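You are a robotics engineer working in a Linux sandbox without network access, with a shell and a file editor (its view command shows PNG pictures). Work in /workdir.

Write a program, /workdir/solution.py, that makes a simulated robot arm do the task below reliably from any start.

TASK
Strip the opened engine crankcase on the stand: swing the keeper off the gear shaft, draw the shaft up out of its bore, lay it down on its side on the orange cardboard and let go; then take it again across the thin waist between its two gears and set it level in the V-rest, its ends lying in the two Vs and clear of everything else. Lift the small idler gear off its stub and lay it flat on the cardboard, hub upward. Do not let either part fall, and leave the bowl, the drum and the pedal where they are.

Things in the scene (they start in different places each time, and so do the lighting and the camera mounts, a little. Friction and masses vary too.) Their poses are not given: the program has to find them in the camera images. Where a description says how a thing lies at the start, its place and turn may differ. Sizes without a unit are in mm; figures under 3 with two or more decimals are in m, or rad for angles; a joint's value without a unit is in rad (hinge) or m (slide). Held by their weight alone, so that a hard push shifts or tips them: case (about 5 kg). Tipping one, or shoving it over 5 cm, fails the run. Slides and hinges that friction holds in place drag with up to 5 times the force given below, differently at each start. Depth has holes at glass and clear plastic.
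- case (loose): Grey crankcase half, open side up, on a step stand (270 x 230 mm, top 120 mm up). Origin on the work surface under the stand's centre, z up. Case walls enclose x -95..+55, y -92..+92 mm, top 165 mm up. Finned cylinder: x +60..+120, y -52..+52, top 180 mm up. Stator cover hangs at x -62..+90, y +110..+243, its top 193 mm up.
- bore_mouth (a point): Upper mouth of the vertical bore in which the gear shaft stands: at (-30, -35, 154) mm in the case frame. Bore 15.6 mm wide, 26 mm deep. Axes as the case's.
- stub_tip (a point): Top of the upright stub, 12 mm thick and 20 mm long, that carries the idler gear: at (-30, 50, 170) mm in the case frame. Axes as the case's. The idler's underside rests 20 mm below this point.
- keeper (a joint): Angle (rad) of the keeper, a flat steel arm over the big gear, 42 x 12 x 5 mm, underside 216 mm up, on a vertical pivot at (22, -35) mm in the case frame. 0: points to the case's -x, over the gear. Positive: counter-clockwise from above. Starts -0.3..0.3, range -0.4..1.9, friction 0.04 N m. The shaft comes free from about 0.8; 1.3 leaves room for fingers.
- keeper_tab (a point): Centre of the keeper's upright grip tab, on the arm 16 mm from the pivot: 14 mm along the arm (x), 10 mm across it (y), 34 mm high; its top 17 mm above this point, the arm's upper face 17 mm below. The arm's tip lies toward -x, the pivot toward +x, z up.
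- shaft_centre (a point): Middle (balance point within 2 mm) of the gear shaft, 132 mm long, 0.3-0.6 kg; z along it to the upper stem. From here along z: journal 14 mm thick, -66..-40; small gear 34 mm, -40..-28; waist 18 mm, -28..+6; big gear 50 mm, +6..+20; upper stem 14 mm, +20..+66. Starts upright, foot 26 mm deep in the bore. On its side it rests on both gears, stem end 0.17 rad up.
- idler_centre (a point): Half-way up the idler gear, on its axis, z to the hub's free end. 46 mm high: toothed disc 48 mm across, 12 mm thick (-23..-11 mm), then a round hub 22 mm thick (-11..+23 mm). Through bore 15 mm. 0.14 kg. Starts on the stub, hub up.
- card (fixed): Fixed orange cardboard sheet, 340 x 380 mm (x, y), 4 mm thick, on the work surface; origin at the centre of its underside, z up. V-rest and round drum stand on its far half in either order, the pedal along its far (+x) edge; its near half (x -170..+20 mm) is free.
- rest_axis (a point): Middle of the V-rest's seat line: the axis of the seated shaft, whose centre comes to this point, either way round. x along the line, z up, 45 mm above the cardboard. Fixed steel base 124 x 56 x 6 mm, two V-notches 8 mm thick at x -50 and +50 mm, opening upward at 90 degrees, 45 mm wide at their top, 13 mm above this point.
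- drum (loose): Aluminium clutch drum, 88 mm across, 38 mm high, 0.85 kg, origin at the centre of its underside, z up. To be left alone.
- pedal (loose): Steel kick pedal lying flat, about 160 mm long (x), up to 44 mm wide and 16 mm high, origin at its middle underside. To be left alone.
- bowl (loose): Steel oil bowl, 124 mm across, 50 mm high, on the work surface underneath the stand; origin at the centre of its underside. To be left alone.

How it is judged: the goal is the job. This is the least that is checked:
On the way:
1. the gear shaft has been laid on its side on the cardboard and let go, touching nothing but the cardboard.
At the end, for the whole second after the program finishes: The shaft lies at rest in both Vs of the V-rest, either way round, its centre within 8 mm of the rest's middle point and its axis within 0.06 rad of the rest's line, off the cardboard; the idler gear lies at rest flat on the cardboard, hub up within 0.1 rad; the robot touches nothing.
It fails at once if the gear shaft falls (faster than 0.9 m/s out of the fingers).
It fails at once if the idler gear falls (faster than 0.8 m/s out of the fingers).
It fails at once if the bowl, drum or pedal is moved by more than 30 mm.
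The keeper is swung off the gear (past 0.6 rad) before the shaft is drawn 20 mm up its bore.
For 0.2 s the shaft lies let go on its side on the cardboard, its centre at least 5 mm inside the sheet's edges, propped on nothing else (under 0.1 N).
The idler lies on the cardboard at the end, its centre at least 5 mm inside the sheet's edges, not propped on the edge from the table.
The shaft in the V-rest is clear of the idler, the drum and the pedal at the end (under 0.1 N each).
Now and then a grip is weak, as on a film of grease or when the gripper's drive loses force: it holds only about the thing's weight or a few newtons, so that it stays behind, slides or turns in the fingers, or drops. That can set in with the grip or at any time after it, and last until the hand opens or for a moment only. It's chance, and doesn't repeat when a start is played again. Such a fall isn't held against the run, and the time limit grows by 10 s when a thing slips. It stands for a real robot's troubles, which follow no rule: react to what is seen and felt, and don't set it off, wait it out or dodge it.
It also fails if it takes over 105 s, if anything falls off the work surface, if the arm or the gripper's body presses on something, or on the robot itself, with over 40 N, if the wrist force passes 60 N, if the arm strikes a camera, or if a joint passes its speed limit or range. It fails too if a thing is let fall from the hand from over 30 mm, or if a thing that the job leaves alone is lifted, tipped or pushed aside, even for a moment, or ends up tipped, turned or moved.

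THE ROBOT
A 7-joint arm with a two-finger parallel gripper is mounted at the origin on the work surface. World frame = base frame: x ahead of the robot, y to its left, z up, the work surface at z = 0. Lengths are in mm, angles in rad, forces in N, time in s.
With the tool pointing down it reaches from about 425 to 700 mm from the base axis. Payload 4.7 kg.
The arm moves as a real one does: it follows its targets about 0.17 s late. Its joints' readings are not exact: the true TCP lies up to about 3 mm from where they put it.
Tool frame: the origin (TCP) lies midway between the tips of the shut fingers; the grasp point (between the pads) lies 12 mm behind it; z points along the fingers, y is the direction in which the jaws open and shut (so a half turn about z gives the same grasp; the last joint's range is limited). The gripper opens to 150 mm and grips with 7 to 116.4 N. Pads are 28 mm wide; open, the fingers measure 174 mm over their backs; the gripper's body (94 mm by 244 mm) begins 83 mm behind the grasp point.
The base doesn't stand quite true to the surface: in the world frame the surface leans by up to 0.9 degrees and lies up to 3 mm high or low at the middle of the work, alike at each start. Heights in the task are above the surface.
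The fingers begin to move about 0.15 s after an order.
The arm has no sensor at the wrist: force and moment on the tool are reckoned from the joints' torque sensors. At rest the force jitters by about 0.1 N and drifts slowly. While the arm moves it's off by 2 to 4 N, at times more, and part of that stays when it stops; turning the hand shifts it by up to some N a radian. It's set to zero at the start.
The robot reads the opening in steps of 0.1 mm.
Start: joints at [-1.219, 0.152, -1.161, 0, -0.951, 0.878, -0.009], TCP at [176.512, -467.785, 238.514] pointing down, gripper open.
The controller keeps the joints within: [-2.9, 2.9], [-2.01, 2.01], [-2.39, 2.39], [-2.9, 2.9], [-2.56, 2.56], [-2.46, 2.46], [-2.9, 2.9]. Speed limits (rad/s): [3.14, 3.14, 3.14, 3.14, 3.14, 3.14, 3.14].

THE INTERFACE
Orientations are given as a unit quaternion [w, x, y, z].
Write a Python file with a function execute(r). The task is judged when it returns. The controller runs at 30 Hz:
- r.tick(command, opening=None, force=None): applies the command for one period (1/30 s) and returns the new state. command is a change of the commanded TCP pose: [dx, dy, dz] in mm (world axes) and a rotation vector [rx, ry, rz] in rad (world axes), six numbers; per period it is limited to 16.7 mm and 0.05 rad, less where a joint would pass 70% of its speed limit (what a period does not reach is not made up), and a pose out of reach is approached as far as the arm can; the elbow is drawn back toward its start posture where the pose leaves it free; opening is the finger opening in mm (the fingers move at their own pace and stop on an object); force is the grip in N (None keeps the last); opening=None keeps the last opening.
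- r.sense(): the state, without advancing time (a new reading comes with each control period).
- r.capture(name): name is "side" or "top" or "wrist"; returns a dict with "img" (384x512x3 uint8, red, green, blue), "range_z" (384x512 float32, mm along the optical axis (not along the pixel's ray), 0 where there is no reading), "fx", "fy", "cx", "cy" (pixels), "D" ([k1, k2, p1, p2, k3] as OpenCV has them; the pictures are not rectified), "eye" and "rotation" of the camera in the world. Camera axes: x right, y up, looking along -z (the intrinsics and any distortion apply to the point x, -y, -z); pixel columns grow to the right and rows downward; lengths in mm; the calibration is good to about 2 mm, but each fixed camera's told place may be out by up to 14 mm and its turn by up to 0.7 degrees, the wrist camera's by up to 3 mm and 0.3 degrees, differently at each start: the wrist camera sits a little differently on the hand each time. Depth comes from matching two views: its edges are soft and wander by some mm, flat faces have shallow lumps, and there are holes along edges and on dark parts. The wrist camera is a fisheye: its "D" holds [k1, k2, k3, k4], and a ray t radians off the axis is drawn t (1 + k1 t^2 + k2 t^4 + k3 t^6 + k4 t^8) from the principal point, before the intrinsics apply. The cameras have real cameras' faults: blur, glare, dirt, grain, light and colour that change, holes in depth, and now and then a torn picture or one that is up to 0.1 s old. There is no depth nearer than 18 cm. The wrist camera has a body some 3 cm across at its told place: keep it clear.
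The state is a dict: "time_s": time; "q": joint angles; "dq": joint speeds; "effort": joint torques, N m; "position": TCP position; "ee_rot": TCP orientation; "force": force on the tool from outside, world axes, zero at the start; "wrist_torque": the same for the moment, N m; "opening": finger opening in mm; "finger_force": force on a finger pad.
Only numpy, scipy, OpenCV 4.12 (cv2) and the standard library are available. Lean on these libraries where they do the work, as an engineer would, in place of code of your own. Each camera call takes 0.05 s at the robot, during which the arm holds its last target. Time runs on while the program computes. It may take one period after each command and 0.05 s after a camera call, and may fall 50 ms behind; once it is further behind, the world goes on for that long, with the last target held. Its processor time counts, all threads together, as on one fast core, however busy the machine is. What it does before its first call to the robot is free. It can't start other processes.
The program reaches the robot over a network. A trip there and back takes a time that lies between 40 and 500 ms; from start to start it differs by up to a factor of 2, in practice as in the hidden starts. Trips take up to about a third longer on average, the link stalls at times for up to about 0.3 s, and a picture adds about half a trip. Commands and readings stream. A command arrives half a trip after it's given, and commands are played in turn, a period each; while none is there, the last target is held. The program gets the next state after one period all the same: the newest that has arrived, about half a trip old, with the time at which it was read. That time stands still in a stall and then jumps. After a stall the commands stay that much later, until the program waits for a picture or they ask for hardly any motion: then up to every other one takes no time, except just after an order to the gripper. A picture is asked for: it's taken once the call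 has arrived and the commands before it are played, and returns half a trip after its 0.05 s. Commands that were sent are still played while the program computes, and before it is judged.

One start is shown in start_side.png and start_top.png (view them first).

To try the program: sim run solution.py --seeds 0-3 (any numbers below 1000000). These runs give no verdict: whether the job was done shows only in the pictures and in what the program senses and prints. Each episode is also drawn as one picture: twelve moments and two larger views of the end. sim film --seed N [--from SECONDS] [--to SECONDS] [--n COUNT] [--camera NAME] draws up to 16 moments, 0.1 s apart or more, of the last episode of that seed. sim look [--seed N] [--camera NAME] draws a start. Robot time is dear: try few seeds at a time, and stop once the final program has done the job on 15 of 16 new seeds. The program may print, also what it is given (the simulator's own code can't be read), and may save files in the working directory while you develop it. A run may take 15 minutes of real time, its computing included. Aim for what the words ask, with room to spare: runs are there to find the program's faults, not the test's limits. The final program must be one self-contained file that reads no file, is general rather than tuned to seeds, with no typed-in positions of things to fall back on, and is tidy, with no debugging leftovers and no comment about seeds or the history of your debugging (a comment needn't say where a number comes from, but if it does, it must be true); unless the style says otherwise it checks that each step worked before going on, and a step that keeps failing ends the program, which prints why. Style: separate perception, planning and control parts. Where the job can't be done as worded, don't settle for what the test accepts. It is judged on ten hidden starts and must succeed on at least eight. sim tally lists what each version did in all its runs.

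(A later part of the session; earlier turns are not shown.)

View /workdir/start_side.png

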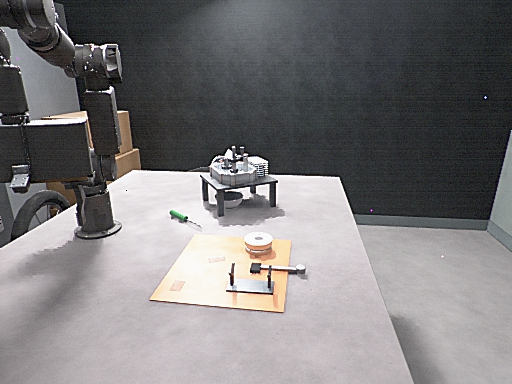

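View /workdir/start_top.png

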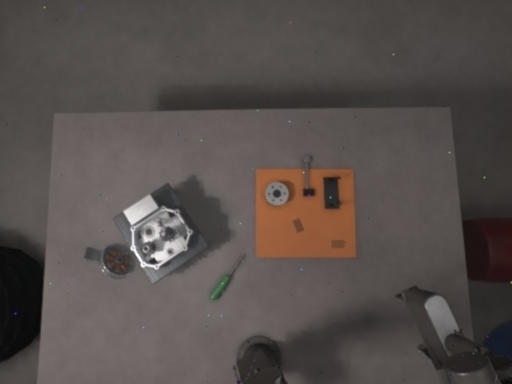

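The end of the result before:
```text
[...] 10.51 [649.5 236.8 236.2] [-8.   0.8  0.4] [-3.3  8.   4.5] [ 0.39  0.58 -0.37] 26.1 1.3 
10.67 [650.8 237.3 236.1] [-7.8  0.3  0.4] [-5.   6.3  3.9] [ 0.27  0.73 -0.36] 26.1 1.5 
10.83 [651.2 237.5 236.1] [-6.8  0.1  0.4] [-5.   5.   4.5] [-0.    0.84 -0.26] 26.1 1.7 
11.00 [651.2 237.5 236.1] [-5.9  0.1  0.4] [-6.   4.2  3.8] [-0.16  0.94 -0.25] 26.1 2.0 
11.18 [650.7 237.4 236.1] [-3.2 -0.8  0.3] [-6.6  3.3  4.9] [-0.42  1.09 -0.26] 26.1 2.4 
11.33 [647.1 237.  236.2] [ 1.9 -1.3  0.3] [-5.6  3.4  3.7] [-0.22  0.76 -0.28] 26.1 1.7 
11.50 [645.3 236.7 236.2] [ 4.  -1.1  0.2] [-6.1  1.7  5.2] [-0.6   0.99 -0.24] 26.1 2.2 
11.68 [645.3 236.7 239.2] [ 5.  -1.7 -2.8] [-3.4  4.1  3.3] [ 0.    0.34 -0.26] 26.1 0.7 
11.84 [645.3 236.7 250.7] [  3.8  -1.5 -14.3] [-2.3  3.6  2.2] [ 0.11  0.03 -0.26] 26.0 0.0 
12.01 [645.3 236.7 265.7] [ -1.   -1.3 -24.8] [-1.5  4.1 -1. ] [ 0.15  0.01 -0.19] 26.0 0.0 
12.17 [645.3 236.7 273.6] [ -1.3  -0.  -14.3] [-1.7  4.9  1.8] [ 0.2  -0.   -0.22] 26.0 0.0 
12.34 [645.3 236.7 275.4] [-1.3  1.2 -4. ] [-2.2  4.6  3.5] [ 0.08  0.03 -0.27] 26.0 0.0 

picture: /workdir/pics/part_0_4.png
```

```bash
cd /workdir && cat solution.py > dev/sv.py && cat >> dev/sv.py <<'E'

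def execute(r):
    global TRACE
    sc=[]
    TRACE=lambda *a: sc.append(round(float(a[2]),2))
    top=View('top',r.capture('top'))
    try: case,card,rest=survey(top)
    except Mishap as m: print('FAIL',m,sc); return
    n=np.linalg.norm
    d=rectangle(-135,135,-115,115)(case.to_local(rest.xy))
    print('S',np.round([*case.xy,case.yaw*100,n(case.to_world(BORE)),n(case.to_world(STUB)),*card.xy,card.yaw*100,*card.to_local(rest.xy),(rest.yaw-card.yaw)*100,n(rest.xy),n(free_spot(card,0)),d]).astype(int).tolist(),sc)
E
sim run dev/sv.py --seeds 5-28 | grep -E ' S |FAIL|rror'
```

```text
    S [628, 197, -39, 612, 669, 622, -190, -12, 69, 113, -20, 709, 562, 117] [0.9, 0.91, 0.81]
    S [645, 124, 3, 622, 638, 620, -252, -4, 61, 114, 27, 700, 585, 150] [0.88, 0.72, 0.81]
    S [575, 321, -41, 613, 682, 577, -167, 8, 76, -99, -16, 709, 517, 384] [0.92, 0.91, 0.82]
    S [584, 377, -6, 651, 703, 564, -197, -4, 64, 93, -17, 640, 512, 365] [0.88, 0.92, 0.8]
    S [603, 302, -14, 630, 680, 523, -134, 10, 60, 109, -32, 573, 457, 208] [0.89, 0.93, 0.87]
    S [628, 188, -56, 609, 675, 563, -215, 7, 68, -91, -11, 705, 523, 295] [0.91, 0.85, 0.82]
    S [442, 202, -25, 441, 498, 427, -247, -8, 76, -96, 3, 606, 440, 405] [0.91, 0.88, 0.84]
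    S [502, 196, -2, 498, 533, 555, -143, -10, 77, -94, 3, 668, 484, 322] [0.89, 0.89, 0.85]
    S [578, 325, -4, 619, 666, 476, -128, -12, 78, -91, 22, 588, 434, 438] [0.9, 0.92, 0.83]
    S [502, 164, 38, 502, 497, 516, -272, 6, 69, -97, -32, 694, 509, 409] [0.91, 0.94, 0.83]
    S [535, 359, -40, 599, 672, 540, -111, -4, 68, -91, 26, 638, 462, 376] [0.88, 0.92, 0.82]
    S [458, 277, 17, 495, 528, 528, -179, 8, 60, -94, 14, 653, 476, 445] [0.92, 0.89, 0.79]
    S [580, 142, 13, 564, 575, 430, -223, 2, 75, -107, 6, 604, 433, 341] [0.89, 0.88, 0.87]
    S [590, 310, -40, 620, 688, 536, -283, 2, 69, -104, 17, 719, 529, 519] [0.89, 0.92, 0.85]
    S [633, 278, -23, 647, 700, 482, -264, 2, 65, -91, -3, 653, 474, 519] [0.89, 0.93, 0.82]
    S [459, 302, -13, 504, 562, 551, -185, 12, 64, 91, -16, 610, 502, 253] [0.9, 0.9, 0.83]
    S [523, 362, 15, 594, 634, 612, -172, -9, 81, 95, 13, 706, 548, 354] [0.89, 0.92, 0.86]
    S [452, 329, 52, 526, 538, 623, -48, 7, 64, -99, -33, 708, 536, 413] [0.87, 0.9, 0.82]
    S [487, 353, 1, 557, 609, 539, -200, -8, 74, -98, -10, 677, 489, 543] [0.9, 0.91, 0.82]
    S [469, 322, 18, 528, 566, 498, -66, -9, 79, 88, -6, 584, 442, 208] [0.89, 0.93, 0.78]
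    S [557, 269, 8, 578, 611, 512, -116, 8, 65, 108, 31, 568, 454, 158] [0.9, 0.93, 0.8]
    S [449, 124, 25, 437, 440, 519, -278, -9, 70, -103, -12, 696, 507, 411] [0.9, 0.92, 0.81]
    S [543, 258, -15, 557, 607, 500, -142, -7, 67, -92, -22, 608, 461, 372] [0.91, 0.9, 0.84]
    S [510, 366, 25, 587, 620, 477, -174, 12, 70, -95, 23, 615, 455, 502] [0.9, 0.91, 0.83]
```

```bash
cd /workdir && cat > dev/p3.py <<'E'
from ed import Ed
e=Ed()
e.rep('FINGER_FLANK = -12.0 ','FINGER_FLANK = -12.8 ')
e.rep('FULL_OPENING = 150.0\n','FULL_OPENING = 150.0\nSHOULDER, ARM_SPAN, WRIST_BEHIND = np.array([0.0, 0.0, 241.0]), 795.0, 350.0    # wrist: behind the grasp point\n')
e.rep('KEEPER_CLEAR, KEEPER_GOAL = 1.15, 1.55\nPUSH_OPENING, PUSH_LEAD = 26.0, 0.15\n','KEEPER_CLEAR, KEEPER_GOAL = 1.2, 1.5\n')
e.between('def keeper_push(','def free_spot','''def tab_grasp(case, ground, angle):
    arm = case.yaw + angle
    return Hand(ground.point(case.to_world(PIVOT) + turned((-(TAB_NEAR + TAB_FAR) / 2, 0), arm), TAB_TOP - 10), arm)


def stem_grasps(shaft):
    facing = azimuth(shaft.centre) + SIDEWAYS
    hand = Hand(shaft.at(STEM_GRIP_AT), facing, STEM_LEAN + min(slant(shaft.axis, facing), 0.2))
    return [Grasp(hand, 40.0, STEM_THICK)]


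def waist_grasps(shaft, present_facing):
    """Square to the shaft; at the widest opening the fingers pass both gears whatever the error along it."""
    facing = facing_along(azimuth(shaft.axis), shaft.centre, present_facing)
    tilt = slant(shaft.axis, facing)
    hand = Hand(shaft.at(WAIST_AT), facing, tilt - np.copysign(np.pi / 2, tilt)).backed(1.0)
    return [Grasp(hand, opening, WAIST_THICK) for opening in (60.0, 42.0, 28.0)]


def hub_grasps(idler, present_facing):
    """From straight above if the hub is up; if the idler lies on its side, leaning in from the hub's end."""
    hub = idler.at(HUB_GRIP_AT)
    if idler.axis[2] > 0.95:
        facings = [facing_along(present_facing + turn, hub, present_facing) for turn in np.arange(4) * np.pi / 4]
        return [Grasp(Hand(hub, facing), opening, HUB_THICK) for opening in (44.0, 32.0) for facing in facings]
    facing = facing_along(azimuth(idler.axis), hub, present_facing)
    hand = Hand(hub, facing, np.clip(slant(idler.axis, facing), -0.6, 0.6)).backed(6.0)
    return [Grasp(hand, opening, HUB_THICK) for opening in (44.0, 32.0)]


def roomiest(grasps, clutter):
    """The first grasp whose fingers come in clear of the clutter's points, or else the least obstructed."""
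    def obstruction(grasp):
        x, y, z = grasp.hand.rotation.inv().apply(clutter - grasp.hand.point).T
        beside = np.abs(y) - grasp.opening / 2
        TRACE("obstruction", np.sum((np.abs(x) < 16) & (beside > -2) & (beside < 15) & (z > -80) & (z < GRASP_DEPTH)))
        return max(np.sum((np.abs(x) < 16) & (beside > -2) & (beside < 15) & (z > -80) & (z < GRASP_DEPTH)), 40)
    return min(grasps, key=obstruction)


''')
e.rep('CAMERA_AT = ','''class Grasp(NamedTuple):
    hand: Hand
    opening: float      # of the fingers as they come in
    width: float        # of the part between them


CAMERA_AT = ''')
e.rep('''    return start.at_height(ends[0]), goal.at_height(ends[1])
''','''    return within_reach(start.at_height(ends[0])), within_reach(goal.at_height(ends[1]))


def within_reach(hand):
    """The pose, drawn in toward the base if the arm would have to stretch straight for it."""
    for _ in range(30):
        if np.linalg.norm(hand.backed(WRIST_BEHIND).point - SHOULDER) > ARM_SPAN:
            hand = hand.moved(-5 * heading(azimuth(hand.point)))
        else:
            break
    return hand
''')
e.rep('abs(gap) < 3 and','abs(gap) < 4.5 and')
e.rep('abs(height + IDLER.steps[0][0]) < 3','abs(height + IDLER.steps[0][0]) < 4')
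e.rep('''    off_line = np.linalg.norm(np.cross(shaft.axis, unit(np.r_[heading(rest.yaw)[:2], ground.slope @ heading(rest.yaw)[:2]])))
''','''    seat = ground.point(rest.xy, SEAT_HEIGHT)
    line = ground.point(rest.to_world((1, 0)), SEAT_HEIGHT) - seat
    off_line = np.linalg.norm(np.cross(shaft.axis, line))
''')
e.rep('shaft.centre - ground.point(rest.xy, SEAT_HEIGHT)) < 5','shaft.centre - seat) < 5')

e.between('class Arm:','def TRACE','''class Arm:
    """Streams smooth moves to the robot and watches the force and the grip on the way."""

    PERIOD = 1 / 30
    BUMP, TOUCH = 22.0, 5.0
    CREEP = 6.5

    def __init__(self, robot):
        self.robot = robot
        self.state = robot.sense()
        self.target = Hand(START_TCP + GRASP_DEPTH * UP, START_FACING)
        self.calm = np.zeros(3)         # the force before the latest move
        self.grip = None                # opening and finger force of the grip being watched
        self.grip_wavered = False

    @property
    def time(self):
        return self.state["time_s"]

    @property
    def lag(self):
        return self.target.tcp - self.state["position"]

    @property
    def push(self):
        return np.linalg.norm(self.state["force"] - self.calm)

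    def _tick(self, hand=None, **gripper):
        command = np.zeros(6)
        if hand is not None:
            command = np.r_[hand.tcp - self.target.tcp, (hand.rotation * self.target.rotation.inv()).as_rotvec()]
            self.target = hand
        self.state = self.robot.tick(command, **gripper)
        if self.grip is not None:
            opening, force = self.grip
            self.grip_wavered |= abs(self.state["opening"] - opening) > 0.5 or not self.grips_with(force)
            if self.state["opening"] < opening - 6:
                self.grip = None
                raise Mishap("it slipped out of the fingers")

    def pause(self, seconds):
        for _ in range(round(seconds / self.PERIOD)):
            self._tick()

    def follow(self, path, pace, guarded=False):
        """Run along path(0..1). A guarded move gives way and ends in a Mishap when the hand meets something."""
        poses = [path(u) for u in np.linspace(0, 1, 5)]
        length = sum(np.linalg.norm(b.tcp - a.tcp) for a, b in zip(poses, poses[1:]))
        turn = np.hypot(poses[-1].facing - poses[0].facing, poses[-1].lean - poses[0].lean)
        cruise = max(length / pace.speed, turn / pace.turn_rate)
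        if cruise < 1e-4:
            return
        ramp = max(np.pi / 2 * length / cruise / pace.acceleration, 0.6 * turn / cruise, 0.2)
        if ramp > cruise:
            cruise = ramp = max(np.sqrt(ramp * cruise), 0.15)
        bell = np.sin(np.linspace(0, np.pi, int(ramp / self.PERIOD) + 3)[1:-1])
        progress = np.cumsum(np.convolve(np.ones(int(cruise / self.PERIOD) + 1), bell))
        self.calm = np.array(self.state["force"])
        for u in progress / progress[-1]:
            self._tick(path(u))
            if guarded:
                self._guard(self.BUMP)

    def _guard(self, limit):
        if self.push > limit:
            self.give_way()
            raise Mishap("the hand met something")

    def move(self, goal, pace=FREE, guarded=False):
        self.follow(sweep(self.target, goal), pace, guarded)

    def give_way(self):
        """Take the target back to where the hand is."""
        self.move(self.target.moved(-self.lag), FREE)

    def settle(self, tolerance=0.8):
        """Wait until the hand is at its target. If the arm has come to rest short of it, make up the difference."""
        for _ in range(3):
            start = self.time
            while np.linalg.norm(self.lag) > tolerance and self.time < start + 1.6:
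                self._tick()
                self._guard(self.BUMP)
            if np.linalg.norm(self.lag) < 2.5:
                return
            self._guard(2 * self.TOUCH)
            lost = np.r_[self.lag, (self.target.rotation * rotation_of(self.state["ee_rot"]).inv()).as_rotvec()]
            TRACE("make up", lost)
            steps = int(np.linalg.norm(self.lag)) + 8
            for _ in range(steps):
                self.state = self.robot.tick(lost / steps)
        raise Mishap("the arm does not reach its target")

    def touch_down(self, furthest):
        """Creep down, by `furthest` at most, until what is in the hand bears on something."""
        start, unloaded = self.target, self.state["force"][2]
        for depth in np.arange(0, furthest, self.CREEP * self.PERIOD):
            self._tick(start.moved(-depth * UP))
            if self.state["force"][2] - unloaded > self.TOUCH:
                TRACE("touch", depth, start.tcp[2] - self.state["position"][2])
                self.give_way()
                return
        TRACE("no touch")

    def order_fingers(self, opening, force=None):
        self.grip = None
        self._tick(opening=opening, force=force)

    def open_to(self, opening):
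        self.order_fingers(opening)
        start = self.time
        while abs(self.state["opening"] - opening) > 3:
            if self.time > start + 3:
                raise Failure("the fingers do not open")
            self._tick()

    def close(self, force):
        """Shut the fingers on whatever is between them and return its width."""
        before, start = self.state["opening"], self.time
        self.order_fingers(0.0, force)
        width, since = before, start
        while self.time < start + 3:
            self._tick()
            if abs(self.state["opening"] - width) > 0.3:
                width, since = self.state["opening"], self.time
            elif width < before - 2 and self.time > since + 0.2:
                break
        TRACE("closed", self.state["opening"], self.state["finger_force"])
        return self.state["opening"]

    def grips_with(self, force):
        return self.state["finger_force"] > 0.7 * force

    def watch_grip(self, force):
        self.grip, self.grip_wavered = (self.state["opening"], force), False

    def picture(self, name):
        shot = self.robot.capture(name)
        self.state = self.robot.sense()
        return View(name, shot)


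# ======================================================================================================
# The job
# ======================================================================================================

class Job:
    TRIES = 5
    TAB_FORCE, SHAFT_FORCE, IDLER_FORCE = 70.0, 100.0, 40.0

    def __init__(self, robot):
        self.arm = Arm(robot)
        self.top = None                             # the top camera's first picture
        self.case = self.card = self.rest = None    # Frames
        self.card_top = self.table = None           # Grounds: the cardboard's, and the work surface's at the case
        self.camera_fix = self.top_fix = None       # corrections to the cameras' told places
        self.keeper = None                          # its angle, while known
        self.parts = {}                             # Shape: the Part as last seen
        self.view = None                            # the wrist picture in which a part was last seen
        self.destination = None                     # where the part in the hand is to lie

    def run(self):
        self.retried("survey the bench", self.survey_bench)
        self.retried("find the V-rest", self.inspect_rest)
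        self.retried("find the case", self.inspect_case)
        self.retried("swing the keeper", self.swing_keeper)
        self.transfer_shaft()
        self.transfer_idler()

    def report(self, text):
        print(f"{self.arm.time:5.1f} s  {text}")

    def retried(self, what, step):
        for _ in range(self.TRIES):
            try:
                return step()
            except Mishap as mishap:
                self.report(f"{what}: {mishap}")
        raise Failure(f"could not {what}")

    # ---- getting about and looking ----

    def floor(self, points):
        return safe_height(self.case, self.card_top, points, self.arm.state["opening"])

    def travel_over(self, goal, pace=FREE, hanging=0.0):
        """Go to the goal or above it, high enough all the way for the hand and what hangs from it."""
        rise, arrive = crossing(self.arm.target, goal, lambda points: self.floor(points) + hanging)
        if rise.point[2] > self.arm.target.point[2] + 6:
            self.arm.move(rise, pace)
        self.arm.move(arrive, pace)

    def travel(self, goal, pace=FREE, hanging=0.0):
        self.travel_over(goal, pace, hanging)
        self.arm.move(goal, pace)

    def wrist_view(self):
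        self.arm.pause(0.35)
        view = self.arm.picture("wrist")
        view.shift(self.arm.target.rotation.apply(self.camera_fix))
        view.set_ground(self.card_top)
        return view

    def look_at(self, target, facing):
        """A wrist picture from above the target, with the height of the ground there measured anew."""
        pose = look_pose(target, facing, 220.0)
        self.travel(within_reach(pose.at_height(max(pose.point[2], self.floor(pose.point)))))
        view = self.wrist_view()
        if on_card(self.card, target, 0):
            bare = on_card(self.card, view.points, 25)
        else:
            view.set_ground(self.card_top.raised(-CARD_THICK))
            bare = ~on_card(self.card, view.points, -25)
        bare &= view.valid & (np.abs(view.height) < 12)
        if bare.sum() > 500:
            view.set_ground(view.ground.raised(np.median(view.height[bare])))
        return view

    def survey_bench(self):
        self.top = self.arm.picture("top")
        self.case, self.card, self.rest = survey(self.top)
        self.card_top = self.top.ground.raised(CARD_THICK)

    def measure_rest(self):
        view = self.arm.picture("wrist")
        tool = rotation_of(self.arm.state["ee_rot"])
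        fix = camera_offset(view, self.arm.state["position"], tool)
        view.shift(tool.apply(fix))
        view.fit_ground(on_card(self.card, view.points, 35) & (np.abs(view.points[..., 2]) < 30), 1.2)
        return locate_rest(view, self.rest), view.ground, fix

    def inspect_rest(self):
        """Fix the V-rest, the cardboard's plane and the errors of both cameras from two close pictures that agree."""
        self.travel_over(look_pose(self.card_top.point(self.rest.xy, 0), self.rest.yaw, 310.0))
        self.arm.pause(0.45)
        (first, _, first_fix), (rest, ground, fix) = self.measure_rest(), self.measure_rest()
        if np.linalg.norm(rest.xy - first.xy) > 2.5 or abs(rest.yaw - first.yaw) > 0.03:
            raise Mishap("two pictures of it disagree")
        self.camera_fix, self.top_fix = (first_fix + fix) / 2, np.r_[rest.xy - self.rest.xy, 0.0]
        self.rest, self.card_top = rest, ground
        self.case, self.card = (Frame(frame.xy + self.top_fix[:2], frame.yaw) for frame in (self.case, self.card))
        self.top.shift(self.top_fix)
        TRACE("ground", self.card_top, self.top_fix, self.camera_fix)

    def inspect_case(self):
        self.arm.order_fingers(30.0)
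        view = self.look_at(self.card_top.point(self.case.to_world((10, -10)), TAB_TOP), self.case.yaw)
        self.case, self.table = locate_case(view, self.case), view.ground
        self.keeper = keeper_angle(view, self.case)
        TRACE("keeper angle", self.keeper, self.table)

    def find(self, shape, expected):
        """The part's pose: sought where it is expected, if anywhere, then wherever the top camera sees something new."""
        part = None if expected is None else self.inspect_part(shape, expected)
        if part is not None:
            return part
        self.report(f"searching for the {shape.name}")
        for _ in range(2):
            self.travel_over(PARKED)
            self.arm.pause(0.2)
            top = self.arm.picture("top")
            top.shift(self.top_fix)
            top.set_ground(self.top.ground)
            for cluster in self.newcomers(top, shape, 20)[:2] + [None]:
                place = self.parts[shape].centre if cluster is None else np.median(cluster, axis=0) - 10 * UP
                TRACE("candidate", place, None if cluster is None else len(cluster))
                part = self.inspect_part(shape, Part(place, heading(azimuth(place))))
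                if part is not None:
                    return part
        raise Failure(f"the {shape.name} is lost")

    def newcomers(self, view, shape, least):
        others = [(other, part) for other, part in self.parts.items() if other is not shape]
        return Backdrop(self.top, self.case).newcomers(view, others, least)

    def inspect_part(self, shape, expected):
        """The part's pose if it shows from above the expected place, else None."""
        found, misses = None, 0
        for _ in range(3):
            upright = expected.axis[2] > 0.9
            top = expected.centre + (shape.steps[-1][1] if upright else 25) * UP
            present = self.arm.target.facing
            view = self.look_at(top, facing_along(present if upright else azimuth(expected.axis), top, present))
            part = locate_part(view, shape, expected) or search_part(view, shape, self.newcomers(view, shape, 200))
            if part is None:
                misses += 1
                if misses == 2:
                    break
                continue
            found = self.parts[shape] = part
            self.view = view
            if np.linalg.norm(part.centre - expected.centre) < 30:    # else look again, from straight above it
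                break
            expected = part
        return found

    # ---- handling ----

    def take_hold(self, grasp, force):
        """Come in along the fingers and close them; check by their opening and force what they hold, and how."""
        self.arm.order_fingers(grasp.opening)
        self.travel(grasp.hand.backed(45.0))
        self.arm.settle(2.5)
        self.arm.move(grasp.hand, NEAR, guarded=True)
        self.arm.settle()
        for _ in range(3):
            width = self.arm.close(force)
            if abs(width - grasp.width) > 3:
                raise Mishap(f"the fingers closed to {width:.1f} mm instead of {grasp.width:.0f}")
            if self.arm.grips_with(force):
                self.arm.watch_grip(force)
                return
            self.report("the grip is weak: taking hold again")
            self.arm.open_to(min(grasp.width + 12, grasp.opening))
        raise Mishap("the grip stays weak")

    def pick(self, shape, part, grasps, force, lift):
        """Take the part by the roomiest of the grasps, lift it gently out of its seat, and return the Hold."""
        grasp = roomiest(grasps, clutter_round(self.view, shape, part))
        self.take_hold(grasp, force)
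        self.arm.move(grasp.hand.moved(lift * UP), GENTLE, guarded=True)
        return Hold.of(grasp.hand, part)

    def set_down(self, final, hover):
        """From above the final pose, lower the part until it bears, and let go."""
        if self.arm.target.point[2] > final.point[2] + 90:
            self.arm.move(final.moved(40 * UP), LADEN)
        self.arm.move(final.moved(hover * UP), NEAR, guarded=True)
        self.arm.settle()
        self.arm.touch_down(hover + 7)
        self.arm.open_to(44.0)
        self.arm.move(self.arm.target.moved(45 * UP), NEAR)

    def carry(self, hold, final, hanging):
        self.destination = hold.part(final)
        self.travel_over(final, LADEN, hanging)
        self.set_down(final, hover=20.0 if self.arm.grip_wavered else 6.0)    # a part that slid hangs lower

    def attempt(self, shape, move):
        """Make one move with the part, whatever comes of it, and return the pose in which it is seen afterwards."""
        expected = origin = self.destination = self.parts[shape]
        try:
            move(origin)
            expected = self.destination
        except Mishap as mishap:
            self.report(f"{shape.name}: {mishap}")
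            here = self.arm.state["position"][:2]
            nearby = [part for part in (origin, self.destination) if np.linalg.norm(part.centre[:2] - here) < 90]
            expected = nearby[0] if nearby else None
            self.arm.open_to(max(44.0, self.arm.state["opening"] + 6))
        return self.find(shape, expected)

    # ---- keeper ----

    def swing_keeper(self):
        """Turn the keeper aside by its tab, see that it is clear, and locate the two parts."""
        if self.keeper is not None and self.keeper < KEEPER_CLEAR:
            start, self.keeper = self.keeper, None
            try:
                self.take_hold(Grasp(tab_grasp(self.case, self.table, start), 30.0, 2 * TAB_HALF), self.TAB_FORCE)
                self.arm.follow(lambda u: tab_grasp(self.case, self.table, start + u * (KEEPER_GOAL - start)),
                                Pace(45, 200, 1.0), guarded=True)
                self.arm.pause(0.15)
            finally:
                self.arm.open_to(30.0)
        stem = self.table.point(self.case.to_world(BORE), SHAFT_HEIGHT + SHAFT.steps[-1][1])
        self.view = self.look_at(stem, azimuth(stem) + SIDEWAYS)
        self.case = locate_case(self.view, self.case)
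        self.keeper = keeper_angle(self.view, self.case)
        if self.keeper < KEEPER_CLEAR:
            raise Mishap(f"it stands at {self.keeper:.2f} rad")
        shaft = locate_upright(self.view, SHAFT, self.table.point(self.case.to_world(BORE), SHAFT_HEIGHT), 8)
        if shaft is None:
            raise Mishap("cannot make out the shaft")
        self.parts = {SHAFT: shaft, IDLER: Part(self.table.point(self.case.to_world(STUB), IDLER_HEIGHT), UP)}
        self.report(f"the keeper is swung to {self.keeper:.2f} rad")

    # ---- shaft ----

    def transfer_shaft(self):
        laid_down = False
        for _ in range(2 + self.TRIES):
            shaft = self.parts[SHAFT]
            if shaft.axis[2] < -0.75:
                raise Failure("the shaft stands on its head")
            if shaft.axis[2] > 0.75:
                shaft = self.attempt(SHAFT, self.draw_and_lay)
            else:
                shaft = self.attempt(SHAFT, self.seat_shaft if laid_down else self.return_shaft_to_card)
            if not laid_down and lies_on_card(shaft, self.card, self.card_top):
                laid_down = True
                self.report("the shaft lies on the cardboard")
            elif laid_down and is_seated(shaft, self.rest, self.card_top):
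                self.report("the shaft is seated in the V-rest")
                return
        raise Failure("could not get the shaft into the V-rest")

    def measured_hold(self, hold):
        """How the shaft, held by its stem, really sits in the fingers; as planned, if the pictures do not tell."""
        for _ in range(2):
            hand = self.arm.target
            shaft = locate_in_hand(self.wrist_view(), hold.part(hand), hand.point)
            if shaft is not None:
                TRACE("hold", hold, Hold.of(hand, shaft))
                return Hold.of(hand, shaft)
        self.report("cannot make out the shaft in the hand")
        return hold

    def draw_and_lay(self, shaft):
        hold = self.pick(SHAFT, shaft, stem_grasps(shaft), self.SHAFT_FORCE, lift=32.0)
        foot = free_spot(self.card)
        facing = azimuth(foot) + SIDEWAYS
        self.destination = hold.part(tip_over(hold, foot, self.card_top, facing)(1.0))
        self.travel(resting(SHAFT, hold, foot, self.card_top, 0.0, facing).moved(45 * UP), LADEN, hanging=100.0)
        path = tip_over(self.measured_hold(hold), foot, self.card_top, facing)
        self.arm.move(path(0.0).moved(7 * UP), NEAR, guarded=True)
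        self.arm.follow(lambda u: path(u).moved(7 * UP), Pace(150, 400, 0.55), guarded=True)
        self.set_down(path(1.0), hover=3.5)

    def take_by_waist(self, shaft):
        """The Hold, and +1 or -1 as the stem points to the hand's camera side or away from it."""
        hold = self.pick(SHAFT, shaft, waist_grasps(shaft, self.arm.target.facing), self.SHAFT_FORCE, lift=12.0)
        return hold, np.sign(hold.twist)

    def seat_shaft(self, shaft):
        hold, side = self.take_by_waist(shaft)
        facing = facing_along(self.rest.yaw, self.rest.xy, azimuth(self.rest.xy))
        level = side * np.pi / 2 - self.card_top.slope @ heading(facing)[:2]
        self.carry(hold, hold.hand(self.card_top.point(self.rest.xy, SEAT_HEIGHT), level, facing), hanging=15.0)

    def return_shaft_to_card(self, shaft):
        hold, side = self.take_by_waist(shaft)
        spot = free_spot(self.card)
        facing = facing_along(self.card.yaw + np.pi / 2, spot, self.arm.target.facing)
        self.carry(hold, resting(SHAFT, hold, spot, self.card_top, side * (np.pi / 2 - LYING_RISE), facing), hanging=50.0)

    # ---- idler ----

    def transfer_idler(self):
        idler = self.find(IDLER, self.parts[IDLER])
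        for _ in range(self.TRIES):
            if idler.axis[2] < -0.75:
                raise Failure("the idler lies hub down")
            idler = self.attempt(IDLER, self.lay_idler)
            if stands_on_card(idler, self.card, self.card_top):
                self.report("the idler lies on the cardboard")
                return
        raise Failure("could not lay the idler on the cardboard")

    def lay_idler(self, idler):
        """Carry the idler to the cardboard. One that lay on its side is turned up far enough to settle flat."""
        hold = self.pick(IDLER, idler, hub_grasps(idler, self.arm.target.facing), self.IDLER_FORCE, lift=24.0)
        spot = free_spot(self.card)
        tilt = hold.twist - np.clip(hold.twist, -0.9, 0.9)
        self.carry(hold, resting(IDLER, hold, spot, self.card_top, tilt, azimuth(spot)), hanging=22.0)


''')
e.rep('def free_spot(card, y):','def free_spot(card):')
e.rep('card.to_world((x, y)) for','card.to_world((x, 0)) for')
e.between('def resting(','def sweep','''def resting(shape, hold, xy, ground, part_slant, facing):
    """The hand that has the part's centre over xy and its lowest point on the ground."""
    height = depth_below_centre(shape, slanted(part_slant, facing))
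    return hold.hand(ground.point(xy, height), part_slant, facing)


def tip_over(hold, foot, ground, facing):
    """Path that tips the upright shaft onto its side about its foot, so that it never has far to fall."""
    def path(u):
        tilt = -u * (np.pi / 2 - LYING_RISE)
        xy = foot - SHAFT.steps[0][0] * slanted(tilt, facing)[:2]
        return resting(SHAFT, hold, xy, ground, tilt, facing)
    return path


''')
e.rep('class Backdrop:','''def locate_in_hand(view, expected, grasp_point):
    """The shaft that hangs from the fingers, of which only the lower end is in view."""
    near = view.valid & (np.linalg.norm(view.points - grasp_point, axis=2) < 150) & (view.height > 8)
    guesses = [Part(expected.at(-slid), expected.axis) for slid in (0, 12, 24)]
    return best_fit(view, SHAFT, guesses, view.points[near].astype(float), (3, 1), 0.15, grasp_point)


def clutter_round(view, shape, part):
    """The points near a part that are not its own."""
    points = view.points[view.valid & (np.linalg.norm(view.points - part.centre, axis=2) < 130)].astype(float)
    return points[surface_distance(shape, part, points) > 8]


class Backdrop:''')
e.rep('''    p = view.points[face].astype(float)
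    A = np.c_[p[:, :2] - frame.xy, np.ones(len(p))]
    a, b, z = least_squares(lambda w: A @ w - p[:, 2], [0, 0, np.median(p[:, 2])], loss="cauchy", f_scale=0.7).x
    return Part(np.array([*frame.xy, z - disc_at]), unit(np.array([-a, -b, 1.0])))
''','''    p = view.points[face].astype(float)
    A = np.c_[p[:, :2] - frame.xy, np.ones(len(p))]
    a, b, z = least_squares(lambda w: A @ w - p[:, 2], [0, 0, np.median(p[:, 2])], loss="cauchy", f_scale=0.7).x
    axis = np.array([-a, -b, 1.0])
    TRACE("   axis", axis)
    if np.linalg.norm(axis[:2] + view.ground.slope) < 0.05:     # within the depth's lumps: take it as square
        axis[:2] = -view.ground.slope
    return Part(np.array([*frame.xy, z - disc_at]), unit(axis))
''')
e.rep('''    except Failure as failure:''','''    except (Failure, Mishap) as failure:''')
e.save()
E
python3 dev/p3.py && dev/go.sh 3-6;  tail -n 100 dev/d/s[3-6].txt | grep -v '>>' | cut -c1-200
```

```text
seed 3: ran (65.79 s, 0.62 s of it while the program computed)
  peaks (forces smoothed over 0.04 s; joint_speed as a share of its limit): {'wrist_N': 13.63, 'joint_speed': 0.36}
  printed:
     13.4 s  the keeper is swung to 1.42 rad
     33.6 s  the shaft lies on the cardboard
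     46.3 s  the shaft is seated in the V-rest
     64.4 s  the idler lies on the cardboard
    done
    key 4662_135
seed 4: ran (67.38 s, 0.66 s of it while the program computed)
  peaks (forces smoothed over 0.04 s; joint_speed as a share of its limit): {'wrist_N': 12.58, 'joint_speed': 0.37}
  printed:
     14.4 s  the keeper is swung to 1.34 rad
     34.7 s  the shaft lies on the cardboard
     47.7 s  the shaft is seated in the V-rest
     66.0 s  the idler lies on the cardboard
    done
    key 4382_24
seed 5: ran (36.65 s, 0.73 s of it while the program computed)
  peaks (forces smoothed over 0.04 s; joint_speed as a share of its limit): {'wrist_N': 8.16, 'joint_speed': 0.45}
  printed:
     14.9 s  swing the keeper: it stands at -0.42 rad
     21.1 s  swing the keeper: the fingers closed to 0.4 mm instead of 10
     25.1 s  swing the keeper: it stands at -0.43 rad
     31.1 s  swing the keeper: the fingers closed to 0.4 mm instead of 10
     35.1 s  swing the keeper: it stands at -0.50 rad
    stopped: could not swing the keeper
    key 4495_259
seed 6: ran (67.51 s, 0.52 s of it while the program computed)
  peaks (forces smoothed over 0.04 s; joint_speed as a share of its limit): {'wrist_N': 13.15, 'joint_speed': 0.37}
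  printed:
     14.2 s  the keeper is swung to 1.50 rad
     35.4 s  the shaft lies on the cardboard
     48.7 s  the shaft is seated in the V-rest
     66.1 s  the idler lies on the cardboard
    done
    key 4732_19
seed 3 drawn, picture: /workdir/pics/film_34_3.png
seed 4 drawn, picture: /workdir/pics/film_34_4.png
seed 5 drawn, picture: /workdir/pics/film_34_5.png
seed 6 drawn, picture: /workdir/pics/film_34_6.png
4 run
==> dev/d/s3.txt <==
  0.15 c0 cardboard Frame(xy=([ 539.031, -136.705]), yaw=(-0.07929472661885693)) 0.924
  0.15 c0 V-rest Frame(xy=([613.5 , -38.43]), yaw=(-0.052226630929397055)) 0.757
  0.15 c0 case Frame(xy=([584.374, 261.079]), yaw=(0.3403986113642038)) 0.801
  2.89 c1 fingers 74.320 -75.521 -12.773 148
  2.89 c1 V-rest from close by Frame(xy=([612.574, -28.949]), yaw=(-0.07440265769961461)) 0.503
  3.15 c2 fingers 74.634 -75.173 -12.627 48
  3.15 c2 V-rest from close by Frame(xy=([612.278, -29.263]), yaw=(-0.07032969055315702)) 0.475
  3.15 c2 ground Ground(slope=([-0.017,  0.003]), offset=(18.45923488878958)) [-1.223  9.167  0.   ] [-0.1    0.435  0.   ]
  5.83 c3 case from close by Frame(xy=([580.431, 268.185]), yaw=(0.31850963775968555)) 0.404
  5.83 c3 keeper Frame(xy=([613.481, 242.101]), yaw=(0.4517484010809406)) 0.560
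  5.83 c3 keeper angle 0.133 Ground(slope=([-0.017,  0.003]), offset=(12.297185595271515))
  9.00 c3 closed 9.579 70.001
 13.38 c4 case from close by Frame(xy=([580.646, 266.932]), yaw=(0.3219481322077534)) 0.530
 13.38 c4 keeper Frame(xy=([613.602, 241.801]), yaw=(1.7383474457639838)) 0.537
 13.38 c4 upright shaft Frame(xy=([564.071, 225.117]), yaw=(0.0)) 0.597 1370
 13.38 c4    axis [0.02 0.   1.  ]
 13.38 c4 obstruction 0
 17.91 c4 closed 12.772 99.999
 23.82 c5 fit shaft Part(centre=([ 448.531, -121.062,  123.366]), axis=([0.001, 0.004, 1.   ])) 0.300 0.006
 23.82 c5 fit shaft Part(centre=([ 448.535, -121.059,  123.376]), axis=([0.001, 0.004, 1.   ])) 0.300 0.006
 23.82 c5 fit shaft Part(centre=([ 446.778, -113.085,   89.829]), axis=([ 0.026, -0.095,  0.995])) 0.058 0.439
 23.82 c5 hold Hold(centre=([-31.352,   0.   ,  33.654]), twist=(-0.75)) Hold(centre=([-29.536,  -0.   ,  32.569]), twist=(-0.7456852263305954))
 29.82 c5 touch 8.017 4.259
 33.58 c6 fit shaft Part(centre=([ 435.051, -183.064,   32.077]), axis=([-0.171, -0.972,  0.163])) 0.820 0.007
 33.58 c6 obstruction 0
 33.58 c6 obstruction 0
 33.58 c6 obstruction 0
 36.92 c6 closed 16.789 99.995
 43.18 c6 touch 8.883 5.973
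 46.33 c7 fit shaft Part(centre=([611.066, -29.004,  51.96 ]), axis=([-0.998,  0.066,  0.017])) 0.796 0.003
 46.33 c7 seat [-1.227  0.173] 44.234 0.004
 49.79 c8 upright idler Frame(xy=([536.445, 305.583]), yaw=(0.0)) 0.608 828
 49.79 c8    axis [0.013 0.003 1.   ]
 49.79 c8 obstruction 0
 49.79 c8 obstruction 0
 49.79 c8 obstruction 0
 49.79 c8 obstruction 0
 49.79 c8 obstruction 0
 49.79 c8 obstruction 0
 49.79 c8 obstruction 0
 49.79 c8 obstruction 0
 53.33 c8 closed 21.218 40.000
 61.25 c8 touch 9.533 7.069
 64.38 c9 upright idler Frame(xy=([ 448.117, -119.839]), yaw=(0.0)) 0.630 753
 64.38 c9    axis [0.021 0.002 1.   ]
 64.38 c9 idler [-90.019   0.57 ] 21.406 [ 0.017 -0.003  1.   ]

==> dev/d/s4.txt <==
  0.13 c0 cardboard Frame(xy=([ 539.384, -223.692]), yaw=(-0.08707132934962324)) 0.899
  0.13 c0 V-rest Frame(xy=([ 607.379, -328.132]), yaw=(-0.10646827417609472)) 0.875
  0.13 c0 case Frame(xy=([628.062, 167.255]), yaw=(-0.39445039497874146)) 0.848
  2.62 c1 fingers 74.890 -75.482 -13.595 144
  2.62 c1 V-rest from close by Frame(xy=([ 616.663, -330.262]), yaw=(-0.09425816475519833)) 0.554
  2.86 c2 fingers 74.777 -75.432 -13.513 140
  2.86 c2 V-rest from close by Frame(xy=([ 616.768, -330.52 ]), yaw=(-0.09494207637143576)) 0.582
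  2.86 c2 ground Ground(slope=([-0.017,  0.001]), offset=(15.133414677524542)) [ 9.389 -2.388  0.   ] [0.754 0.312 0.   ]
  6.15 c3 case from close by Frame(xy=([633.256, 164.811]), yaw=(-0.3941658092605593)) 0.387
  6.15 c3 keeper Frame(xy=([641.211, 124.817]), yaw=(-0.2477516253305801)) 0.576
  6.15 c3 keeper angle 0.146 Ground(slope=([-0.017,  0.001]), offset=(10.651748351001714))
  9.41 c3 closed 9.579 70.001
 14.42 c4 case from close by Frame(xy=([633.245, 163.287]), yaw=(-0.3834101797036887)) 0.479
 14.42 c4 keeper Frame(xy=([642.555, 124.599]), yaw=(0.9548213636908723)) 0.303
 14.42 c4 upright shaft Frame(xy=([593.503, 143.177]), yaw=(0.0)) 0.566 1316
 14.42 c4    axis [0.02  0.007 1.   ]
 14.42 c4 obstruction 0
 19.04 c4 closed 12.669 99.992
 25.02 c5 fit shaft Part(centre=([ 459.697, -221.767,  120.729]), axis=([0.004, 0.022, 1.   ])) 0.317 0.003
 25.02 c5 fit shaft Part(centre=([ 461.315, -216.523,  104.559]), axis=([-0.038, -0.045,  0.998])) 0.070 0.361
 25.02 c5 fit shaft Part(centre=([ 460.066, -213.81 ,   86.938]), axis=([-0.008, -0.057,  0.998])) 0.058 0.467
 25.02 c5 hold Hold(centre=([-31.351,   0.   ,  33.653]), twist=(-0.75)) Hold(centre=([-27.222,  -0.   ,  33.858]), twist=(-0.7281212809566082))
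 30.83 c5 touch 7.150 2.998
 34.66 c6 fit shaft Part(centre=([ 440.896, -282.298,   28.816]), axis=([-0.278, -0.946,  0.164])) 0.782 0.020
 34.66 c6 obstruction 0
 34.66 c6 obstruction 0
 34.66 c6 obstruction 0
 38.25 c6 closed 16.789 99.990
 44.55 c6 touch 9.100 5.981
 47.69 c7 fit shaft Part(centre=([ 616.567, -330.39 ,   48.778]), axis=([-0.995,  0.1  ,  0.018])) 0.827 0.000
 47.69 c7 seat [-0.212  0.111] 44.500 0.005
 51.06 c8 upright idler Frame(xy=([623.717, 222.76 ]), yaw=(0.0)) 0.625 607
 51.06 c8    axis [0.009 0.014 1.   ]
 51.06 c8 obstruction 0
 51.06 c8 obstruction 0
 51.06 c8 obstruction 0
 51.06 c8 obstruction 0
 51.06 c8 obstruction 0
 51.06 c8 obstruction 0
 51.06 c8 obstruction 0
 51.06 c8 obstruction 0
 54.63 c8 closed 20.909 39.985
 62.83 c8 touch 9.750 7.382
 65.95 c9 upright idler Frame(xy=([ 460.295, -218.198]), yaw=(0.0)) 0.644 737
 65.95 c9    axis [0.022 0.004 1.   ]
 65.95 c9 idler [-88.829   0.158] 21.398 [ 0.017 -0.001  1.   ]

==> dev/d/s5.txt <==
  0.17 c0 cardboard Frame(xy=([ 622.08 , -189.742]), yaw=(-0.12083987981136046)) 0.901
  0.17 c0 V-rest Frame(xy=([704.307, -85.641]), yaw=(-0.3179962936408909)) 0.908
  0.17 c0 case Frame(xy=([627.715, 196.769]), yaw=(-0.389152939429297)) 0.806
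  3.11 c1 fingers 73.796 -75.942 -14.998 141
  3.11 c1 V-rest from close by Frame(xy=([702.831, -85.585]), yaw=(-0.3143656266924537)) 0.419
  3.45 c2 fingers 74.452 -75.696 -15.102 141
  3.45 c2 V-rest from close by Frame(xy=([702.632, -86.05 ]), yaw=(-0.3142107053770972)) 0.415
  3.45 c2 ground Ground(slope=([-0.015, -0.   ]), offset=(15.829532086621354)) [-1.674 -0.409  0.   ] [2.25  0.847 0.   ]
  6.30 c3 case from close by Frame(xy=([625.286, 193.437]), yaw=(-0.3962211875572958)) 0.372
  6.30 c3 keeper Frame(xy=([634.074, 154.658]), yaw=(-0.4203181920751706)) 0.535
  6.30 c3 keeper angle -0.024 Ground(slope=([-0.015, -0.   ]), offset=(11.144567966233323))
  9.67 c3 closed 9.579 69.996
 14.95 c4 case from close by Frame(xy=([625.65 , 193.322]), yaw=(-0.38685796082868246)) 0.461
 14.95 c4 keeper Frame(xy=([634.819, 151.268]), yaw=(-0.8105343028858448)) 0.288
 20.53 c4 closed 0.412 0.000
 25.06 c5 case from close by Frame(xy=([625.784, 193.523]), yaw=(-0.3872480123935777)) 0.471
 25.06 c5 keeper Frame(xy=([634.937, 150.807]), yaw=(-0.8133429974829762)) 0.280
 30.57 c5 closed 0.412 0.000
 35.11 c6 case from close by Frame(xy=([625.851, 193.347]), yaw=(-0.3878200810125523)) 0.467
 35.11 c6 keeper Frame(xy=([634.981, 150.627]), yaw=(-0.8878200810125523)) 0.289

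==> dev/d/s6.txt <==
  0.17 c0 cardboard Frame(xy=([ 619.914, -251.924]), yaw=(-0.03757412333442655)) 0.882
  0.17 c0 V-rest Frame(xy=([ 685.513, -140.126]), yaw=(0.22958286718874854)) 0.722
  0.17 c0 case Frame(xy=([645.302, 123.512]), yaw=(0.027241711020266617)) 0.810
  2.92 c1 fingers 73.592 -76.478 -12.999 132
  2.92 c1 V-rest from close by Frame(xy=([ 683.35 , -136.783]), yaw=(0.21865316271017607)) 0.539
  3.12 c2 fingers 73.331 -76.801 -12.979 142
  3.12 c2 V-rest from close by Frame(xy=([ 683.078, -136.542]), yaw=(0.2220401312424827)) 0.544
  3.12 c2 ground Ground(slope=([-0.022,  0.005]), offset=(23.632156294228906)) [-2.435  3.584  0.   ] [0.189 1.589 0.   ]
  5.84 c3 case from close by Frame(xy=([647.449, 124.485]), yaw=(0.01836200400484528)) 0.415
  5.84 c3 keeper Frame(xy=([671.177,  90.872]), yaw=(-0.0763170461138244)) 0.530
  5.84 c3 keeper angle -0.095 Ground(slope=([-0.022,  0.005]), offset=(15.255981367471094))
  9.32 c3 closed 9.579 70.001
 14.22 c4 case from close by Frame(xy=([648.25 , 122.626]), yaw=(0.025685930581247976)) 0.539
 14.22 c4 keeper Frame(xy=([670.161,  89.215]), yaw=(1.5304269436958104)) 0.554
 14.22 c4 upright shaft Frame(xy=([620.433,  88.047]), yaw=(0.0)) 0.626 1420
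 14.22 c4    axis [0.022 0.015 1.   ]
 14.22 c4 obstruction 0
 19.30 c4 closed 12.772 99.966
 25.31 c5 fit shaft Part(centre=([ 527.143, -246.432,  123.111]), axis=([0.011, 0.011, 1.   ])) 0.323 0.011
 25.31 c5 fit shaft Part(centre=([ 527.128, -246.444,  123.099]), axis=([0.011, 0.011, 1.   ])) 0.320 0.011
 25.31 c5 fit shaft Part(centre=([ 528.837, -241.395,  109.674]), axis=([-0.023, -0.088,  0.996])) 0.115 0.417
 25.31 c5 hold Hold(centre=([-31.349,   0.   ,  33.651]), twist=(-0.75)) Hold(centre=([-29.573,  -0.   ,  33.982]), twist=(-0.7359408348935016))
 31.54 c5 touch 9.533 5.880
 35.36 c6 fit shaft Part(centre=([ 505.047, -304.16 ,   32.192]), axis=([-0.315, -0.934,  0.167])) 0.833 0.007
 35.36 c6 obstruction 0
 35.36 c6 obstruction 0
 35.36 c6 obstruction 0
 39.39 c6 closed 16.789 99.991
 45.42 c6 touch 9.750 6.634
 48.67 c7 fit shaft Part(centre=([ 682.232, -136.991,   52.145]), axis=([-0.976, -0.217,  0.014])) 0.813 0.007
 48.67 c7 seat [-0.923 -0.252] 43.845 0.006
 51.52 c8 upright idler Frame(xy=([615.953, 173.412]), yaw=(0.0)) 0.635 607
 51.52 c8    axis [0.017 0.006 1.   ]
 51.52 c8 obstruction 0
 51.52 c8 obstruction 0
 51.52 c8 obstruction 0
 51.52 c8 obstruction 0
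 51.52 c8 obstruction 0
 51.52 c8 obstruction 0
 51.52 c8 obstruction 0
 51.52 c8 obstruction 0
 54.86 c8 closed 20.909 39.997
 62.89 c8 touch 10.617 7.714
 66.08 c9 upright idler Frame(xy=([ 528.241, -244.391]), yaw=(0.0)) 0.650 749
 66.08 c9    axis [ 0.022 -0.002  1.   ]
 66.08 c9 idler [-89.322   0.594] 20.930 [ 0.022 -0.005  1.   ]
```

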